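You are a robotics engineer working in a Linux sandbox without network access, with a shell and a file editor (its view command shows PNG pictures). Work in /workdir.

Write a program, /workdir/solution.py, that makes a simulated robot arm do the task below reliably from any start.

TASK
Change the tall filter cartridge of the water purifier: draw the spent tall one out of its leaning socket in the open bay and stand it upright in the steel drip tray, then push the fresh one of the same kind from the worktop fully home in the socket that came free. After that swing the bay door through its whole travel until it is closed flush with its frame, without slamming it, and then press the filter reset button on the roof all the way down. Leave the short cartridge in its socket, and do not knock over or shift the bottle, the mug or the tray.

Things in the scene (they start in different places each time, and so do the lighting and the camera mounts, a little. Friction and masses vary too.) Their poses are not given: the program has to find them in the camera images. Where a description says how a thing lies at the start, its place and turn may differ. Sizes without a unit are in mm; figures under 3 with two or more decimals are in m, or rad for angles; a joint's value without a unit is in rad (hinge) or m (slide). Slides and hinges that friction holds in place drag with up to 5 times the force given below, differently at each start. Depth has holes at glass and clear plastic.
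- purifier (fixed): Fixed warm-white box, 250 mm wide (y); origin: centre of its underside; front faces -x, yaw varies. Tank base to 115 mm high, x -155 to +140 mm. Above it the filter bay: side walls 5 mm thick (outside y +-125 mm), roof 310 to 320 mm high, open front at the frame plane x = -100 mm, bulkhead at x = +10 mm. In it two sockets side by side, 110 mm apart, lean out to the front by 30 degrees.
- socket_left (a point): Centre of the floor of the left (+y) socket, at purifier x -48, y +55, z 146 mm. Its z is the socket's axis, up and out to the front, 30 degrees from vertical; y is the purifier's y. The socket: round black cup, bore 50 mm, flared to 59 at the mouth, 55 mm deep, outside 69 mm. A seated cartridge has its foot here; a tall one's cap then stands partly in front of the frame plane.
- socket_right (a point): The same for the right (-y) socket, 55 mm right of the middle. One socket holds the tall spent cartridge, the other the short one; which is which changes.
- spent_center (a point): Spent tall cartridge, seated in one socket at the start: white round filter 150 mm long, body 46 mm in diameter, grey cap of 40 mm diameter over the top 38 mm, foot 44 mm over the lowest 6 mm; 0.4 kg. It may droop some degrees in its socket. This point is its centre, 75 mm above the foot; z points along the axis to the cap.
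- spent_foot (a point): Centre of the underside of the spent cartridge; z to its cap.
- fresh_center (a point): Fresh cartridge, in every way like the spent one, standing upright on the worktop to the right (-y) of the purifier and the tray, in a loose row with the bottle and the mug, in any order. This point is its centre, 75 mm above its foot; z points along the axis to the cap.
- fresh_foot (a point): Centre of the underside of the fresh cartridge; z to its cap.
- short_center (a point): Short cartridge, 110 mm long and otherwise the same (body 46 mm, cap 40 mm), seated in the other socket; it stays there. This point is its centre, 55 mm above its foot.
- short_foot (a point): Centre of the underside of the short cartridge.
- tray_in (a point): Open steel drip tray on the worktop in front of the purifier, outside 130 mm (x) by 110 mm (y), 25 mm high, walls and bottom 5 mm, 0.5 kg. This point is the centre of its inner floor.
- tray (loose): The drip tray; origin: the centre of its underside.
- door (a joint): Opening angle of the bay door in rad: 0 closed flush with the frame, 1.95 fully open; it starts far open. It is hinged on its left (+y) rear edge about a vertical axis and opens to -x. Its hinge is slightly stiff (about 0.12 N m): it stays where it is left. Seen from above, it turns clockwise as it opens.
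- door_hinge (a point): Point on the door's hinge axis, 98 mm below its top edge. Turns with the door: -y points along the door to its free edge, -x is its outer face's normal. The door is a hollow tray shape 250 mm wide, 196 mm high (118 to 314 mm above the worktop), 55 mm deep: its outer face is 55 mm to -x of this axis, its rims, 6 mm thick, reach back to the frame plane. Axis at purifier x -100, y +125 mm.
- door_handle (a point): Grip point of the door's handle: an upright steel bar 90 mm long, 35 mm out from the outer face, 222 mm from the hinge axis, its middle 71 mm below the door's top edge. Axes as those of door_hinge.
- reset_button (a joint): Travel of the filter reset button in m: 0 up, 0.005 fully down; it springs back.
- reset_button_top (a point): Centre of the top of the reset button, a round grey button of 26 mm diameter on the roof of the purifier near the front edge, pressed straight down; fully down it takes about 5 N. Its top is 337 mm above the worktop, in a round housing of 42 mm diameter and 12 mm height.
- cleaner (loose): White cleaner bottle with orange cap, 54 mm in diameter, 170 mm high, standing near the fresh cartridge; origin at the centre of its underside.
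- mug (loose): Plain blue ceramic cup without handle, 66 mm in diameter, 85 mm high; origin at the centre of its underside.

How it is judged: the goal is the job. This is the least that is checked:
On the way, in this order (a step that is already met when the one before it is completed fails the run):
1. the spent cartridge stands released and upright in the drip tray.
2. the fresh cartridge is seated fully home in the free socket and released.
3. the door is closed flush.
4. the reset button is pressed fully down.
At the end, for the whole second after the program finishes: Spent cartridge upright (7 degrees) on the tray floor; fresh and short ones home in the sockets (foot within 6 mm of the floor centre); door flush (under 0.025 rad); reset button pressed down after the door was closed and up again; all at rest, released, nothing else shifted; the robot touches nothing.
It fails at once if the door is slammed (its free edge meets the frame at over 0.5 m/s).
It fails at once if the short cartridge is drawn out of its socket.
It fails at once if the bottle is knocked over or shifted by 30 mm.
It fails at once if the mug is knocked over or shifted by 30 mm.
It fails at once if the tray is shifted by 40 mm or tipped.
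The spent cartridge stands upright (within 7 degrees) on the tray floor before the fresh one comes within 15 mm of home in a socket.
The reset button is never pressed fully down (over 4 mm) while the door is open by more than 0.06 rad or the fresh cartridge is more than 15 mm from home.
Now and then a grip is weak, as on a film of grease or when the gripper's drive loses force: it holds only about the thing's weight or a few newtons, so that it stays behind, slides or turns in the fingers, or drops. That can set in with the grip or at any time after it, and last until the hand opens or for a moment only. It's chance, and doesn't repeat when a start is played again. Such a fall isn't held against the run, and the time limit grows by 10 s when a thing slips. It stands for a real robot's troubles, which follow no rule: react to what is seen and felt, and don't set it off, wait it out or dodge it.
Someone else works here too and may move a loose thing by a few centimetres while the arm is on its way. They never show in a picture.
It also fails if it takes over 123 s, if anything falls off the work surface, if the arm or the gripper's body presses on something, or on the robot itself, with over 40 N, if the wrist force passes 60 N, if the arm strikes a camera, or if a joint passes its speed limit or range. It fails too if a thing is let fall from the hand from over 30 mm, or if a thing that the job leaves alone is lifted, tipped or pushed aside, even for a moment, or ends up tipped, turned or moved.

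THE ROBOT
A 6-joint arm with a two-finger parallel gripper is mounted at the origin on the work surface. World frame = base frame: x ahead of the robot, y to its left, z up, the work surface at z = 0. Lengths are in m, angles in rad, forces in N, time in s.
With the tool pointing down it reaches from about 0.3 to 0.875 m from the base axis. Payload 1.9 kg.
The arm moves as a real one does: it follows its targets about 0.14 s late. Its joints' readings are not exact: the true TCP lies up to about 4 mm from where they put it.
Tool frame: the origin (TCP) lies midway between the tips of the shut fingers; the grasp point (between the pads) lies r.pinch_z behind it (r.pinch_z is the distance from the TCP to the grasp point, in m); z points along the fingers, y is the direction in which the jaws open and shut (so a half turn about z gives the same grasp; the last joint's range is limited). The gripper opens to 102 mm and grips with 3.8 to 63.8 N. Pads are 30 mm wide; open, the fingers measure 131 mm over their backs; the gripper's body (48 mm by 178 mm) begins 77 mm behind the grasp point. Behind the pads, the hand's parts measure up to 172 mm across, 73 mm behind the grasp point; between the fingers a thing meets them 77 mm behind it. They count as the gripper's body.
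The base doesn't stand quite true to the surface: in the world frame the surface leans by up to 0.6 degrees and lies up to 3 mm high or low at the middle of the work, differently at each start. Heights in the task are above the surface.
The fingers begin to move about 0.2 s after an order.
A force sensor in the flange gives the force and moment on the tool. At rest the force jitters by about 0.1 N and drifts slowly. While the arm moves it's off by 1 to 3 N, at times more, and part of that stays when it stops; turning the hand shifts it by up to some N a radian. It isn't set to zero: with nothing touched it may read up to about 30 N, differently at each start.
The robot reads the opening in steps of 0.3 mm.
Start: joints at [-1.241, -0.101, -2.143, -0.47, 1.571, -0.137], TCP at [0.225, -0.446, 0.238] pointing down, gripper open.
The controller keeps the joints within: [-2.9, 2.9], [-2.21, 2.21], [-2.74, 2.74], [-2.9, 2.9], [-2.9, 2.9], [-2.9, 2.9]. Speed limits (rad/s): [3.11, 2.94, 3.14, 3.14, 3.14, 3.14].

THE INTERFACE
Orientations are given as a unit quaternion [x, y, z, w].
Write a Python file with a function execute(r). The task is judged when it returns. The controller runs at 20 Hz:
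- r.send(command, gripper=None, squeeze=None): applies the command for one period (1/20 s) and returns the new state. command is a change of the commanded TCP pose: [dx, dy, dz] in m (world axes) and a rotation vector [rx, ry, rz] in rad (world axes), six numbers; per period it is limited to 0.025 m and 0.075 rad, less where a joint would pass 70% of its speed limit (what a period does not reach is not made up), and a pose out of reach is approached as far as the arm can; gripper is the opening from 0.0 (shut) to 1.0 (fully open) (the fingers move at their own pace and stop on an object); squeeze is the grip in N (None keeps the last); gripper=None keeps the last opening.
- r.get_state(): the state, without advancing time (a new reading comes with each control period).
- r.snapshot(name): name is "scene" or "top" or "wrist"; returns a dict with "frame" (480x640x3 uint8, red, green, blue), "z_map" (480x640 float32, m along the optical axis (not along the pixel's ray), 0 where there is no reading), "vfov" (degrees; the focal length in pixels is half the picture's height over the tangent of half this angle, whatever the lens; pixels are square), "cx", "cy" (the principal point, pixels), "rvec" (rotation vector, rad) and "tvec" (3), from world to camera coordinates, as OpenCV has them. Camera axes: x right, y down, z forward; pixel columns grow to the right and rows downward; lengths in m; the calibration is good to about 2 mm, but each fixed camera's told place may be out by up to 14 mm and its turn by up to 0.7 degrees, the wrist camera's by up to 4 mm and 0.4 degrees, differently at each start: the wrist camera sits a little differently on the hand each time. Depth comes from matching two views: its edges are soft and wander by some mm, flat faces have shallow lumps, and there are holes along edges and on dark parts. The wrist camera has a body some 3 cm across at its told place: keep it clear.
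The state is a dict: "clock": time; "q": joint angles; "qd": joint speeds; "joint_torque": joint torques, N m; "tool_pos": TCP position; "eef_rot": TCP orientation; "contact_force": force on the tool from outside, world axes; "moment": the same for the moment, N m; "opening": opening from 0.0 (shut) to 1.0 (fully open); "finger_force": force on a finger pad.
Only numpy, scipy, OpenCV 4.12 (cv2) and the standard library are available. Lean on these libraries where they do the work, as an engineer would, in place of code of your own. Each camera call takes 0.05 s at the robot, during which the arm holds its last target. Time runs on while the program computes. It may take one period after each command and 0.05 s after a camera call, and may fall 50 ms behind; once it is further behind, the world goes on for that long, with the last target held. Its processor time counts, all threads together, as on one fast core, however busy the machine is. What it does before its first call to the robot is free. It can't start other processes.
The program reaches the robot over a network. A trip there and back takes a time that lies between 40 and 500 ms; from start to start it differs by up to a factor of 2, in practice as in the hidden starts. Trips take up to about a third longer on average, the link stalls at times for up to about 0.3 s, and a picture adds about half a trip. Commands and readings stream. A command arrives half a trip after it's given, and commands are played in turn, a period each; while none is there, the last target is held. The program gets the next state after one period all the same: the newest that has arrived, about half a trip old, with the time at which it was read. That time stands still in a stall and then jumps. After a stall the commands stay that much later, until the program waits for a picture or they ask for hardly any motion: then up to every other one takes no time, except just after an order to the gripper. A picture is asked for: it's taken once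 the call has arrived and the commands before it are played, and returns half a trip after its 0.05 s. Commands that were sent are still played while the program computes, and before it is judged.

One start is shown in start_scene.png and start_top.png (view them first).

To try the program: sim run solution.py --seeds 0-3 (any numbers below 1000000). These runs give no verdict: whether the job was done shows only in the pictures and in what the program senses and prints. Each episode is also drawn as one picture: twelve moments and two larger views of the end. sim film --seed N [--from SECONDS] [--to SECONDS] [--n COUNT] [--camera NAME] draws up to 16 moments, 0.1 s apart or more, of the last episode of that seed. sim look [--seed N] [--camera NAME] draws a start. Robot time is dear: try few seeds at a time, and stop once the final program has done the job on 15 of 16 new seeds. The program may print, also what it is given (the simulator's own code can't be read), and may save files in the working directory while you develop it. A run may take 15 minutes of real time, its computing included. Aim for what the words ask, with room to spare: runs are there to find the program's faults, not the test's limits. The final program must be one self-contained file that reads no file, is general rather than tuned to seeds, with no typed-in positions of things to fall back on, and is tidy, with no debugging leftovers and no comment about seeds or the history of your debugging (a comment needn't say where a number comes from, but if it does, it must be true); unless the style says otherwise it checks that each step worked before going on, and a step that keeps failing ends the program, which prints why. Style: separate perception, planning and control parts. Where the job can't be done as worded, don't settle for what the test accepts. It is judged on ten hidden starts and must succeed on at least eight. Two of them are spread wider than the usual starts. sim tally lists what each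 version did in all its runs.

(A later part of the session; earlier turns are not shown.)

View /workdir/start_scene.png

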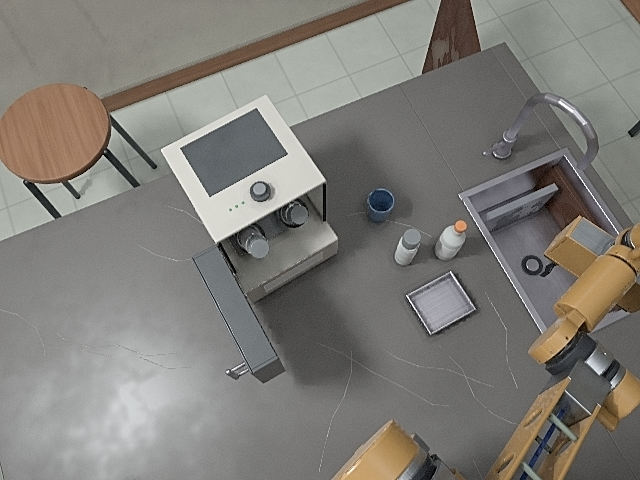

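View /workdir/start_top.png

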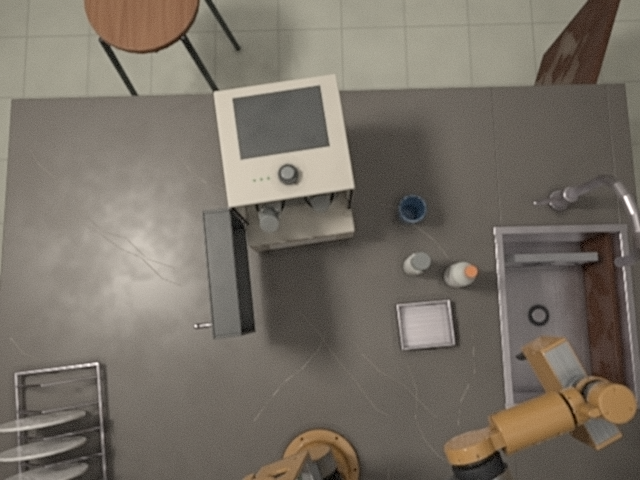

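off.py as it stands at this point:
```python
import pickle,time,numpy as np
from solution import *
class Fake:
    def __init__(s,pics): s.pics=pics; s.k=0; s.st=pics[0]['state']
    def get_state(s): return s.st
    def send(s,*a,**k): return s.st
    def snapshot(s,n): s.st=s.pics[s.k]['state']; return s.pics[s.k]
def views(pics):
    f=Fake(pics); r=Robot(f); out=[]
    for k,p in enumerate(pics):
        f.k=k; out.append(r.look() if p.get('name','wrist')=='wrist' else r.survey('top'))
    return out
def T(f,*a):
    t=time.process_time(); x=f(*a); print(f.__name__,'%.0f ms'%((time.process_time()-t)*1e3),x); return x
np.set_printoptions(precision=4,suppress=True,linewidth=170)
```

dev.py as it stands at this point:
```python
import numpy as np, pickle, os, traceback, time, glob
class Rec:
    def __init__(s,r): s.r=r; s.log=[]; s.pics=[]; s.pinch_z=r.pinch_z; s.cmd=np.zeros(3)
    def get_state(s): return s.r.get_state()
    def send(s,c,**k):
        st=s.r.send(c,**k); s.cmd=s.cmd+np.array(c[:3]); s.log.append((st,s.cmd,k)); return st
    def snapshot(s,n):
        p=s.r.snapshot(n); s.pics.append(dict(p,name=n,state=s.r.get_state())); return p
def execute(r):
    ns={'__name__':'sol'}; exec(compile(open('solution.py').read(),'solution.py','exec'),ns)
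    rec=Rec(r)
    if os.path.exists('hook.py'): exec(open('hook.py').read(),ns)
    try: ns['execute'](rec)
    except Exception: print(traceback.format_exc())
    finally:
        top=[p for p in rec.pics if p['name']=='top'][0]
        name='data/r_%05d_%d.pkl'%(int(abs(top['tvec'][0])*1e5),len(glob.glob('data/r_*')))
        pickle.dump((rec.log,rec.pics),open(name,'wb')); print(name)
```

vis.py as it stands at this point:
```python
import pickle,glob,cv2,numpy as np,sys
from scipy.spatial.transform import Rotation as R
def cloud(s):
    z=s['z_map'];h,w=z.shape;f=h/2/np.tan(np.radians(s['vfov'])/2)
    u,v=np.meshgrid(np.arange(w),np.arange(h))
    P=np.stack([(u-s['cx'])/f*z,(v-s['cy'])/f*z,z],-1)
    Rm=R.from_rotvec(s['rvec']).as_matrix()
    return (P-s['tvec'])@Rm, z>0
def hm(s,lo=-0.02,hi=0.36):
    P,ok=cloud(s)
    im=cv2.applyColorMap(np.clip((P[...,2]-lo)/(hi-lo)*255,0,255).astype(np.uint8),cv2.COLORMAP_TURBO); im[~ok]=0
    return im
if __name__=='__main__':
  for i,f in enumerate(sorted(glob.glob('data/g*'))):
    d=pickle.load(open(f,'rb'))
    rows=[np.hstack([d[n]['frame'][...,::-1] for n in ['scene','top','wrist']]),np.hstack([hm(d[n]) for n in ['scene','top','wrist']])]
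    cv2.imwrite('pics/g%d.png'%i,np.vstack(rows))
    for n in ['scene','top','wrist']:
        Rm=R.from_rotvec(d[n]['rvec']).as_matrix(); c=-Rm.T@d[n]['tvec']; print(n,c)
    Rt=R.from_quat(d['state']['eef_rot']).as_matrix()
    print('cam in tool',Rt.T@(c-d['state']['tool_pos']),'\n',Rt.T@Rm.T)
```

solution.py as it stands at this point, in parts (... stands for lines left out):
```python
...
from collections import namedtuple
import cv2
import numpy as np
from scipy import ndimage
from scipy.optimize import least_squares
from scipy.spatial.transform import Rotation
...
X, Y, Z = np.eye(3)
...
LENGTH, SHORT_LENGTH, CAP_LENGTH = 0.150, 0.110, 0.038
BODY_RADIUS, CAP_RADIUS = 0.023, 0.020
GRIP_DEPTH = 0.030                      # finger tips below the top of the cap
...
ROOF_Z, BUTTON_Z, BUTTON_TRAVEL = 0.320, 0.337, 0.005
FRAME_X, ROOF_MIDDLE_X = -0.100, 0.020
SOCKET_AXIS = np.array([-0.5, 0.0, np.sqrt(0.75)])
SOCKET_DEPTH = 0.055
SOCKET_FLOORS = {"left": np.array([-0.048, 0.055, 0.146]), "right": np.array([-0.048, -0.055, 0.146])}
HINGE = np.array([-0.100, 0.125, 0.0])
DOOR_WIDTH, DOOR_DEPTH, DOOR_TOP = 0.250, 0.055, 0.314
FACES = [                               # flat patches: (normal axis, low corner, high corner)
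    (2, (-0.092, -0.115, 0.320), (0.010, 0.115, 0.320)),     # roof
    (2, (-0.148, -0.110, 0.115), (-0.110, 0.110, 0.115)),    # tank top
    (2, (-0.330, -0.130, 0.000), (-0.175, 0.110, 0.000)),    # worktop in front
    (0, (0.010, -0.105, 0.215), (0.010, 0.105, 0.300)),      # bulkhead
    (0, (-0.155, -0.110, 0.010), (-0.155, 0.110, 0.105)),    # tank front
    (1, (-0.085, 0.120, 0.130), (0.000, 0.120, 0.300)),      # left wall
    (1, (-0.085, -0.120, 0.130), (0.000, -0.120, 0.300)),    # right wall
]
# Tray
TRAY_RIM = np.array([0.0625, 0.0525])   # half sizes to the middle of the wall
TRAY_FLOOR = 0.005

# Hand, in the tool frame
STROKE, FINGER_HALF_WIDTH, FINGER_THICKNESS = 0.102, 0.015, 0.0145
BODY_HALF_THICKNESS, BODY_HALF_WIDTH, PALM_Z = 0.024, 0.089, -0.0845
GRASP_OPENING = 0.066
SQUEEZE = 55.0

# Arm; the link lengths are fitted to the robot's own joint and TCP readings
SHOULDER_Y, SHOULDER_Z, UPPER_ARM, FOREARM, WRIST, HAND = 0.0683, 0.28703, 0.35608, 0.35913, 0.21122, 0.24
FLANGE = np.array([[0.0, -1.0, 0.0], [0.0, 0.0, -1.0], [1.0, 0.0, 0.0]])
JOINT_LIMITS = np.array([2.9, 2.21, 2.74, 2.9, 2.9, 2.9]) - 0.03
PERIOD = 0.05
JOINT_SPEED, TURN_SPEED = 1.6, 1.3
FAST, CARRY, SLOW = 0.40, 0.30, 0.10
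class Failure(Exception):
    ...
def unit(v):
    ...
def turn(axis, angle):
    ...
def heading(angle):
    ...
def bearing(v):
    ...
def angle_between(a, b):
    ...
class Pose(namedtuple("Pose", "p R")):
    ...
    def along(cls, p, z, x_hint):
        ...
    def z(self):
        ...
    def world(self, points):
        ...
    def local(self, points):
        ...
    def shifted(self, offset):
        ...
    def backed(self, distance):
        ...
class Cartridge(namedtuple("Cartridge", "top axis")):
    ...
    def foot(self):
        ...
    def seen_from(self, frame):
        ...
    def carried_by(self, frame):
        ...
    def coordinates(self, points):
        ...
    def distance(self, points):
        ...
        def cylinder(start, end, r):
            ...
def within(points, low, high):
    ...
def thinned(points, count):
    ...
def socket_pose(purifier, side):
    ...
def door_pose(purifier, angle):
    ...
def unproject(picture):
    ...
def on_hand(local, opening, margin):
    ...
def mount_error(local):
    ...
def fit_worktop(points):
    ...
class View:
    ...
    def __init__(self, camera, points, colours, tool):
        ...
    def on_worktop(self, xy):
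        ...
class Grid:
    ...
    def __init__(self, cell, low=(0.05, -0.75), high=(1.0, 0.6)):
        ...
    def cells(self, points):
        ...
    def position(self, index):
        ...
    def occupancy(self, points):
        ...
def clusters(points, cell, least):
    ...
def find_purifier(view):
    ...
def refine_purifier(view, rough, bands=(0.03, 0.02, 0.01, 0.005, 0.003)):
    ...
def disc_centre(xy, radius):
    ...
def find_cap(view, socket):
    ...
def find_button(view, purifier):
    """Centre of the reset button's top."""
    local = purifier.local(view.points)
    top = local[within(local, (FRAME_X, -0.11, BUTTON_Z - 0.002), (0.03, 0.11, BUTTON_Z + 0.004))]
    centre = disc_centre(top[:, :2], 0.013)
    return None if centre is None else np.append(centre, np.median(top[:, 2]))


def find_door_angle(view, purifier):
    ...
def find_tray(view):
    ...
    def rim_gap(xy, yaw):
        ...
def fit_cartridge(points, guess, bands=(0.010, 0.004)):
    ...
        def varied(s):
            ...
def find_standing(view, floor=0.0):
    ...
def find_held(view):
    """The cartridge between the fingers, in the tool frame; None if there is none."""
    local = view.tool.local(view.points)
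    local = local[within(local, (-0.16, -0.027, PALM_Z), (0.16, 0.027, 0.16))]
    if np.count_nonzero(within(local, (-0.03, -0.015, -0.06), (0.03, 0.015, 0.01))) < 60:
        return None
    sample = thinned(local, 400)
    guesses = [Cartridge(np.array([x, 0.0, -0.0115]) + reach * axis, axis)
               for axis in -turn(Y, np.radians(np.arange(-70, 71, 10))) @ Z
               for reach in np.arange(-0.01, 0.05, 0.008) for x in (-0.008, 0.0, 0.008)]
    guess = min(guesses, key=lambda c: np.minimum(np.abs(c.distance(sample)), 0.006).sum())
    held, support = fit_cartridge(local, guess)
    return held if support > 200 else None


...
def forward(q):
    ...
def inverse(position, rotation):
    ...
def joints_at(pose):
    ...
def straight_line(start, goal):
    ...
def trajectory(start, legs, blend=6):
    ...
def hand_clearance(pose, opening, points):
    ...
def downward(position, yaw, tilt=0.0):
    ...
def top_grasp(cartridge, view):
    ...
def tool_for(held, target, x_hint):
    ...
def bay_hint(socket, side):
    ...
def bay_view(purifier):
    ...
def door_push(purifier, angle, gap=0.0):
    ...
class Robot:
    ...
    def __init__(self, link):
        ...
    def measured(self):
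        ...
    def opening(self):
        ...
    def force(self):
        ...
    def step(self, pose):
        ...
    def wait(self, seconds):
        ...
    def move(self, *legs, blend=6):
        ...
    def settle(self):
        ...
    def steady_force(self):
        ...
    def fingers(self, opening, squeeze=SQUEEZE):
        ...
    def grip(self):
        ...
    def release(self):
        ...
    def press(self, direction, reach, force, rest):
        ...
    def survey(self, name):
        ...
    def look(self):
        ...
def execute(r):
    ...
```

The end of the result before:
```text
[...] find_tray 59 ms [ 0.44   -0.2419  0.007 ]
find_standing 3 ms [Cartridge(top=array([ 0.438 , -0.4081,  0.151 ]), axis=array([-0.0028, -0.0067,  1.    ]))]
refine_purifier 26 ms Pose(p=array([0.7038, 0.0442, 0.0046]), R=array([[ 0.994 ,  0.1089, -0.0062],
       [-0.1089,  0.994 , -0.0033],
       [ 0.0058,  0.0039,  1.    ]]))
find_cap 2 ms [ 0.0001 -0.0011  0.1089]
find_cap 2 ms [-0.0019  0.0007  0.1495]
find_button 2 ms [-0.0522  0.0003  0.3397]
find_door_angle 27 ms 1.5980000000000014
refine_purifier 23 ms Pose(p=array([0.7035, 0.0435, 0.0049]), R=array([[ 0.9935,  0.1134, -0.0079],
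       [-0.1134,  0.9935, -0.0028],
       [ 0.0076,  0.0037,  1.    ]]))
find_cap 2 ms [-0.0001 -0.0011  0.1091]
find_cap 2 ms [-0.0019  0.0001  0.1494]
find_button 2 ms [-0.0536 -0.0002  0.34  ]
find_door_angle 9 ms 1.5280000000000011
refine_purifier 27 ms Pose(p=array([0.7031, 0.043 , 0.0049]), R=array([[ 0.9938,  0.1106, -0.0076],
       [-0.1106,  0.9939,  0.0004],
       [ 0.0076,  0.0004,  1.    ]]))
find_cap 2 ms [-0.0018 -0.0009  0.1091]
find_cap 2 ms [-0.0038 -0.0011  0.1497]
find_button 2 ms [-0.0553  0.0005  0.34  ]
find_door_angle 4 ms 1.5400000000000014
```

```bash
cd /workdir; cat > t3.py <<'E'
from off import *
log,pics=pickle.load(open('data/e0.pkl','rb'))
V=views(pics);d=pickle.load(open('data/g0_2667.pkl','rb'));P=find_purifier(View(*unproject(d['top']),None));F=refine_purifier(V[3],P)
def plot(ps,a,b,lo,sc,n=640):
    im=np.zeros((n,n,3),np.uint8)
    g=0.01*sc
    for k in np.arange(0,n,g if g>20 else 5*g): im[int(n-1-k)]=50; im[:,int(k)]=50
    for p,c in zip(ps,[(0,255,0),(0,128,255),(255,200,0),(255,0,255)]):
        u=((p[:,a]-lo[0])*sc).astype(int);v=(n-1-(p[:,b]-lo[1])*sc).astype(int);m=(u>=0)&(u<n)&(v>=0)&(v<n);im[v[m],u[m]]=c
    return im
L=[F.local(V[k].points) for k in (3,4,7,8)]
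a=plot([l[np.abs(l[:,1])<.004] for l in L],0,2,(-.1,.29),8000)
b=plot([l[(l[:,2]>.30)&(l[:,2]<.33)] for l in L],0,1,(-.4,0),1600)
c=plot([l[np.abs(l[:,0]+.2)<.005] for l in L],1,2,(.11,.25),6000)
cv2.imwrite('pics/a.png',np.hstack([a,b,c]))
E
python3 t3.py
```

View /workdir/pics/a.png

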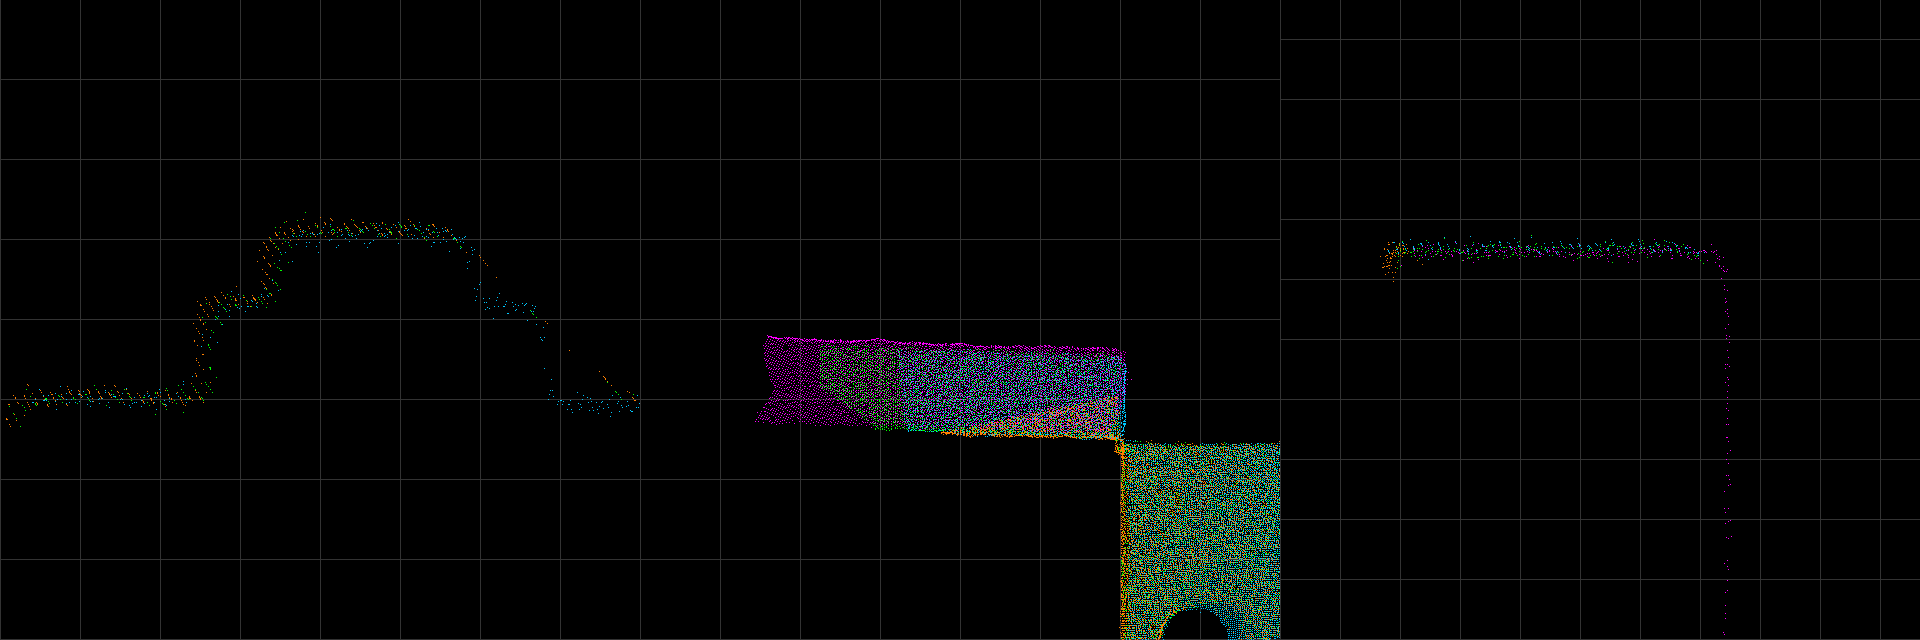

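```bash
cd /workdir; sed -i 's/(0.03, 0.11, BUTTON_Z + 0.004)/(0.03, 0.11, BUTTON_Z + 0.008)/' solution.py; time sim run dev.py --seeds 0
```

```text
seed 0: ran (11.02 s, 0.21 s of it while the program computed)
  peaks (forces smoothed over 0.04 s; joint_speed as a share of its limit): {'wrist_N': 5.08, 'joint_speed': 0.34}
  printed:
    1.1 rough [708.3  41.7   0. ] -0.09495167971541264 [ 2.9 -0.8  0. ]
    3.1 tray [ 0.43920779 -0.24230695  0.00684464] fresh [Cartridge(top=array([ 0.4380601 , -0.40875757,  0.15127592]), axis=array([-2.35600433e-04, -3.03434029e-03,  9.99995369e-01]))]
    5.1 fine [703.8  43.9   4.7] -0.10972764318251801 {'left': array([-0.00137393, -0.00020376,  0.10912354]), 'right': array([-0.00285577,  0.00073392,  0.14977517])} [-5.33238873e-02  3.00384127e-04  3.40612608e-01] 1.5780000000000014
    7.2 gripped 0.03930941545704198 54.9012660048902
    9.5 held Cartridge(top=array([-0.01303619, -0.00119098, -0.01797236]), axis=array([-0.92905523, -0.03409929, -0.36836616]))
    Traceback (most recent call last):
      File "/workdir/dev.py", line 13, in execute
        try: ns['execute'](rec)
             ~~~~~~~~~~~~~^^^^^
      File "solution.py", line 661, in execute
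        robot.move((stage, CARRY), (place.shifted(0.2 * Z), CARRY), (place.shifted(0.05 * Z), CARRY))
        ~~~~~~~~~~^^^^^^^^^^^^^^^^^^^^^^^^^^^^^^^^^^^^^^^^^^^^^^^^^^^^^^^^^^^^^^^^^^^^^^^^^^^^^^^^^^^
      File "solution.py", line 557, in move
        for position, rotation in zip(*forward(trajectory(self.target, legs, blend))):
                                               ~~~~~~~~~~^^^^^^^^^^^^^^^^^^^^^^^^^^
      File "solution.py", line 460, in trajectory
        raise Failure("the arm cannot reach %s" % np.round(goal.p, 3))
    sol.Failure: the arm cannot reach [ 0.429 -0.236  0.338]
    
    data/r_02667_0.pkl
seed 0 drawn, picture: /workdir/pics/film_6_0.png
1 run

real	0m11.178s
user	0m0.031s
sys	0m0.008s
```

```bash
cd /workdir; cat >> off.py <<'E'
def plot(ps,a,b,lo,sc,n=640):
    im=np.zeros((n,n,3),np.uint8)
    g=0.01*sc
    for k in np.arange(0,n,g if g>20 else 5*g): im[int(n-1-k)]=50; im[:,int(k)]=50
    for p,c in zip(ps,[(0,255,0),(0,128,255),(255,200,0),(255,0,255)]):
        u=((p[:,a]-lo[0])*sc).astype(int);v=(n-1-(p[:,b]-lo[1])*sc).astype(int);m=(u>=0)&(u<n)&(v>=0)&(v<n);im[v[m],u[m]]=c
    return im
def dump(log,t0,t1,every=1):
    for s,c,k in log[::every]:
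        if t0<=s['clock']<=t1: print('%.2f'%s['clock'],np.round(s['tool_pos']*1e3,1),np.round((c+log[0][0]['tool_pos']-s['tool_pos'])*1e3,1),np.round(s['contact_force'],1),np.round(s['moment'],2),'%.1f %.1f'%(s['opening']*102,s['finger_force']),k or '')
def sheet(pics,name='pics/a.png',cols=4,sc=.75):
    I=[cv2.putText(cv2.resize(p['frame'][...,::-1],None,fx=sc,fy=sc),'%d %.1f'%(k,p['state']['clock']),(5,20),0,.7,(0,255,255),2) for k,p in enumerate(pics)]
    while len(I)%cols: I.append(I[0]*0)
    cv2.imwrite(name,np.vstack([np.hstack(I[k:k+cols]) for k in range(0,len(I),cols)]))
E
cat > t4.py <<'E'
from off import *
from vis import hm
log,pics=pickle.load(open('data/r_02667_0.pkl','rb'))
V=views(pics); v=V[-1]; L=v.tool.local(v.points)
dump(log,6,10,2)
a=plot([L[np.abs(L[:,1])<.027],L[np.abs(L[:,1])<.005]],0,2,(-.1,-.05),2500)
b=plot([L[np.abs(L[:,0])<.03]],1,2,(-.1,-.05),2500)
cv2.imwrite('pics/a.png',np.vstack([np.hstack([pics[-1]['frame'][...,::-1],hm(pics[-1],.15,.4)]),np.hstack([a,b])]))
E
python3 t4.py
```

View /workdir/pics/a.png

```text
6.12 [554.8   8.6 300.5] [ 25.1  -6.7 -37. ] [ -1.7   8.5 -24. ] [0.09 0.94 0.18] 66.0 0.0 
6.20 [562.3   4.3 290.5] [ 21.2  -2.8 -33.3] [ -1.2   8.1 -23.7] [0.09 0.94 0.17] 66.0 0.0 
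6.31 [568.9   2.7 280.7] [ 16.8  -1.4 -27.3] [ -2.7   8.7 -23.8] [0.13 0.97 0.21] 66.0 0.0 
6.40 [573.7   2.2 273.6] [ 12.7  -1.  -21.5] [ -2.1   8.5 -23.8] [0.12 0.96 0.19] 66.0 0.0 
6.51 [578.9   1.6 264.7] [  7.5  -0.4 -12.6] [ -3.1   8.3 -23.8] [0.12 0.96 0.2 ] 66.0 0.0 
6.61 [582.5   1.1 257.3] [ 3.9  0.1 -5.2] [ -1.9   8.8 -24.2] [0.13 0.97 0.19] 66.0 0.0 
6.70 [584.8   0.9 253.3] [ 1.7  0.3 -1.2] [ -1.1   9.3 -23.9] [0.15 0.98 0.2 ] 66.0 0.0 
6.79 [586.    0.8 252. ] [0.5 0.4 0. ] [ -2.2   9.  -24.1] [0.13 0.99 0.2 ] 66.0 0.0 
6.91 [586.4   0.8 252.7] [-0.   0.4 -0.6] [ -2.5   9.5 -23.7] [0.15 0.99 0.21] 66.0 0.0 
7.00 [586.5   0.8 252.8] [-0.1  0.4 -0.7] [ -2.4   9.6 -23.8] [0.15 0.99 0.21] 66.0 0.0 
7.08 [586.5   0.8 252.8] [-0.1  0.4 -0.7] [ -2.3   9.2 -23.9] [0.14 0.99 0.21] 54.0 0.0 
7.21 [586.5   0.9 252.8] [-0.1  0.3 -0.8] [ -2.    8.6 -24.4] [0.01 0.97 0.14] 39.3 54.9 
7.30 [586.6   0.8 252.9] [-0.8  0.4  0.3] [ -2.2   8.7 -23.1] [0.02 0.93 0.14] 39.3 54.9 
7.41 [586.6   0.9 252.9] [-2.3  0.6  3. ] [ -3.3   8.4 -22.2] [-0.03  1.01  0.1 ] 39.3 54.9 
7.51 [586.7   0.9 252.9] [-4.7  0.7  7. ] [ -3.7   8.3 -21.6] [-0.14  1.04  0.05] 39.3 54.9 
7.61 [586.6   0.9 252.9] [-7.7  1.  12.2] [ -2.3   8.  -23.9] [-0.16  1.07  0.03] 39.3 54.9 
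7.69 [586.1   1.  252.9] [-10.2   1.3  17.4] [  1.6   8.1 -28. ] [-0.18  0.69  0.05] 39.3 54.9 
7.80 [584.6   1.1 255.1] [-11.7   1.5  20.4] [  0.7   7.6 -28.4] [-0.28  1.05 -0.04] 39.3 55.0 
7.91 [582.1   1.4 258.3] [-12.3   1.5  22.3] [  0.5   7.9 -28.3] [-0.21  1.09 -0.  ] 39.3 55.0 
8.01 [579.4   1.8 263.7] [-12.5   1.4  22. ] [ -0.9   7.6 -28.5] [-0.07  1.27  0.06] 39.3 55.0 
8.11 [576.5   2.2 269.7] [-12.6   1.3  21.3] [ -0.4   8.  -28.2] [-0.06  1.28  0.07] 39.3 55.0 
8.20 [573.8   2.5 274.5] [-12.9   1.3  21.6] [ -1.    7.8 -28.3] [-0.09  1.3   0.05] 39.3 55.0 
8.31 [570.5   2.9 279.9] [-12.7   1.2  21.4] [ -1.3   7.5 -28.1] [-0.12  1.3   0.05] 39.3 55.0 
8.41 [567.6   3.3 284.9] [-12.8   1.2  21.6] [ -1.2   7.7 -28.4] [-0.12  1.33  0.03] 39.3 55.0 
8.50 [565.    3.7 289.3] [-13.    1.1  21.9] [  0.    7.9 -28.7] [-0.15  1.22  0.03] 39.3 55.0 
8.55 [563.5   3.9 291.8] [-13.5   1.1  22.8] [ -0.6   8.7 -29.1] [-0.04  1.29  0.1 ] 39.3 55.0 
8.71 [558.7   4.5 300. ] [-9.8  0.5 16.5] [ -1.5   8.2 -28.1] [0.17 1.55 0.19] 39.3 55.0 
8.79 [556.1   4.9 304. ] [-7.4  0.2 12.8] [ -1.1   8.8 -29. ] [0.18 1.58 0.2 ] 39.3 55.0 
8.90 [553.1   5.  309.7] [-4.4  0.1  7.1] [ -1.9   8.4 -29.1] [0.18 1.58 0.19] 39.3 55.0 
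9.00 [550.9   5.  314. ] [-2.2  0.1  2.8] [ -2.1   8.1 -28. ] [0.17 1.55 0.19] 39.3 55.0
```

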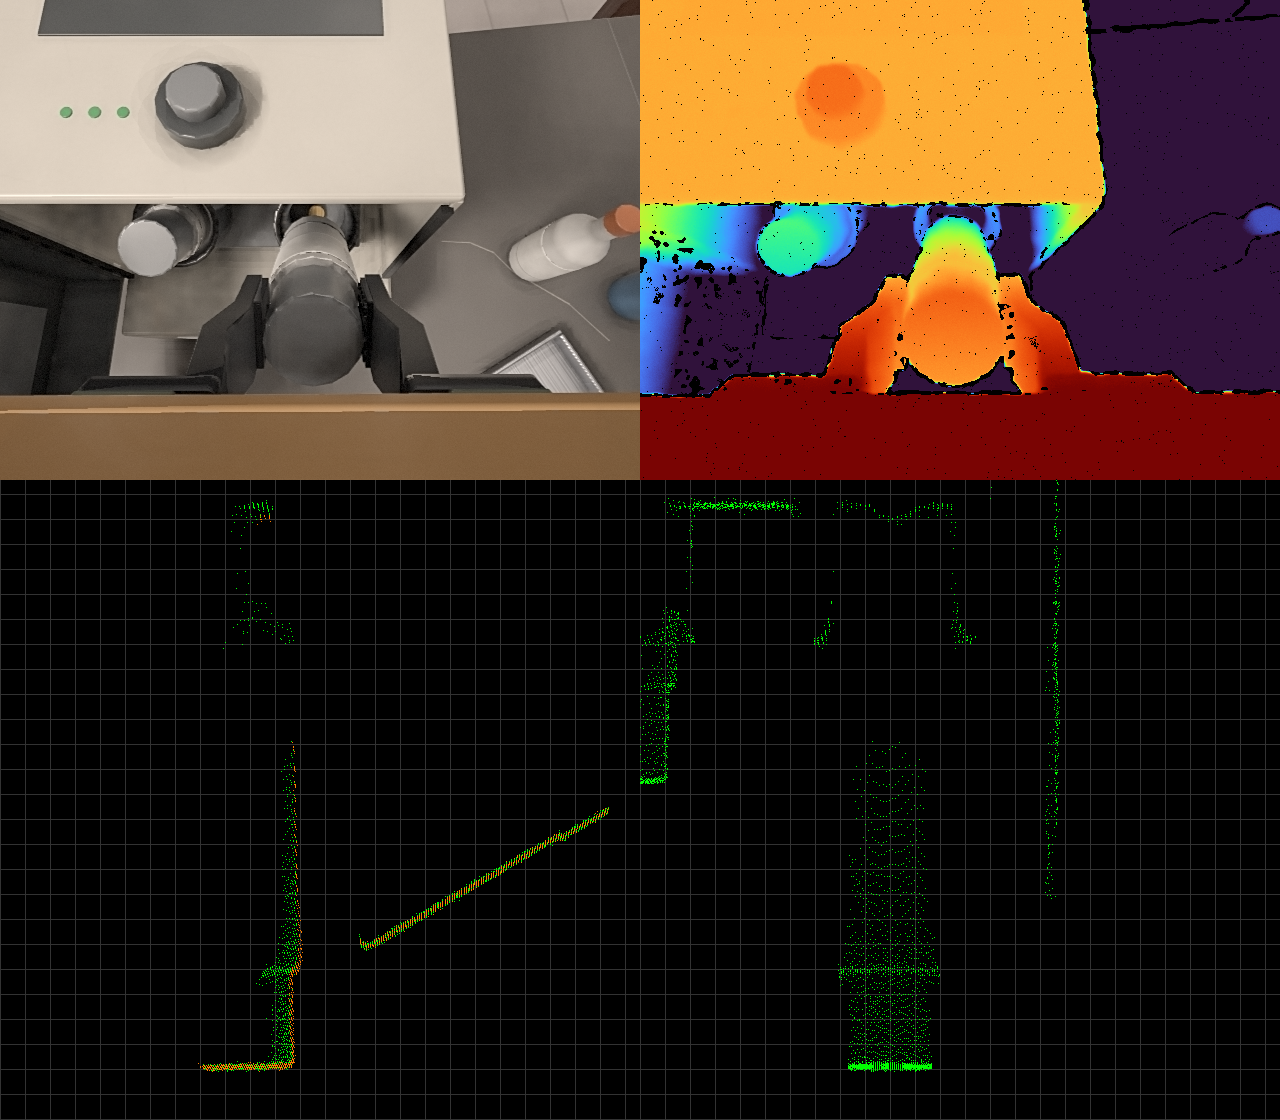

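```bash
cd /workdir; python3 - <<'E'
s=open('solution.py').read()
a=s.index('    if np.count_nonzero(within(local, (-0.03, -0.015'); b=s.index('    held, support = fit_cartridge(local, guess)')
s=s[:a]+'''    if np.count_nonzero(within(local, (-0.03, -0.015, -0.06), (0.03, 0.015, 0.01))) < 60:
        return None
    sample = thinned(local[np.linalg.norm(local - PINCH, axis=1) < 0.048], 300)
    guesses = [Cartridge(PINCH + x * X + reach * axis, axis)
               for axis in -turn(Y, np.radians(np.arange(-70, 71, 7))) @ Z
               for reach in np.arange(-0.009, 0.05, 0.007) for x in (-0.006, 0.0, 0.006)]
    guess = min(guesses, key=lambda c: np.minimum(np.abs(c.distance(sample)), 0.006).sum())
'''+s[b:]
s=s.replace("GRASP_OPENING = 0.066","PINCH = np.array([0.0, 0.0, -0.0115])\nGRASP_OPENING = 0.066")
open('solution.py','w').write(s)
E
python3 -c "
from off import *
log,pics=pickle.load(open('data/r_02667_0.pkl','rb'))
T(find_held,views(pics)[-1])" && sim run dev.py --seeds 0
```

```text
find_held 40 ms Cartridge(top=array([-0.0026, -0.0002, -0.0291]), axis=array([ 0.0179,  0.0048, -0.9998]))
seed 0: ran (51.2 s, 0.29 s of it while the program computed)
  peaks (forces smoothed over 0.04 s; joint_speed as a share of its limit): {'wrist_N': 48.13, 'joint_speed': 0.5}
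  printed:
    1.1 rough [708.3  41.7   0. ] -0.09495167971541264 [ 2.9 -0.8  0. ]
    3.1 tray [ 0.43920779 -0.24230695  0.00684464] fresh [Cartridge(top=array([ 0.4380601 , -0.40875757,  0.15127592]), axis=array([-2.35600433e-04, -3.03434029e-03,  9.99995369e-01]))]
    5.1 fine [703.8  43.9   4.7] -0.10972764318251801 {'left': array([-0.00137393, -0.00020376,  0.10912354]), 'right': array([-0.00285577,  0.00073392,  0.14977517])} [-5.33238873e-02  3.00384127e-04  3.40612608e-01] 1.5780000000000014
    7.2 gripped 0.03930941545704198 54.91099666804075
    9.4 held Cartridge(top=array([-0.00233825, -0.00029424, -0.02998977]), axis=array([-0.01482739, -0.00447768, -0.99988004]))
    12.2 held Cartridge(top=array([-2.39845779e-03,  7.92609335e-05, -2.65829658e-02]), axis=array([ 0.07123815,  0.01433348, -0.99735634])) tray [ 0.43970535 -0.24267405  0.00724997]
    14.7 down True [ 0.6 -0.6  0.8]
    16.8 standing [Cartridge(top=array([ 0.44050252, -0.24498416,  0.15733358]), axis=array([-0.0019621 , -0.00595437,  0.99998035]))]
    18.2 fresh Cartridge(top=array([ 0.43620768, -0.41116601,  0.15156534]), axis=array([-0.0019016 , -0.00485028,  0.99998643]))
    21.2 held Cartridge(top=array([-1.94039491e-03, -8.77750604e-05, -2.95640326e-02]), axis=array([ 0.00316176,  0.00843863, -0.9999594 ]))
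    25.0 held Cartridge(top=array([-0.00191093, -0.00021683, -0.02955366]), axis=array([ 0.00866142,  0.00627284, -0.99994281])) None
    30.3 seat True [ 1.  -0.1 -0.2]
    32.7 {'left': array([-0.00093295, -0.00014447,  0.10909191]), 'right': array([-0.01085015, -0.00063395,  0.15157808])} 1.5860000000000014
    40.5 door True [ 0.9 -1.6 -0.3]
    42.9 door -0.003999999999999948 [-0.0524619  -0.00041116  0.34041689]
    47.7 button True [0.2 0.1 5.2]
    data/r_02667_1.pkl
seed 0 drawn, picture: /workdir/pics/film_7_0.png
1 run
```

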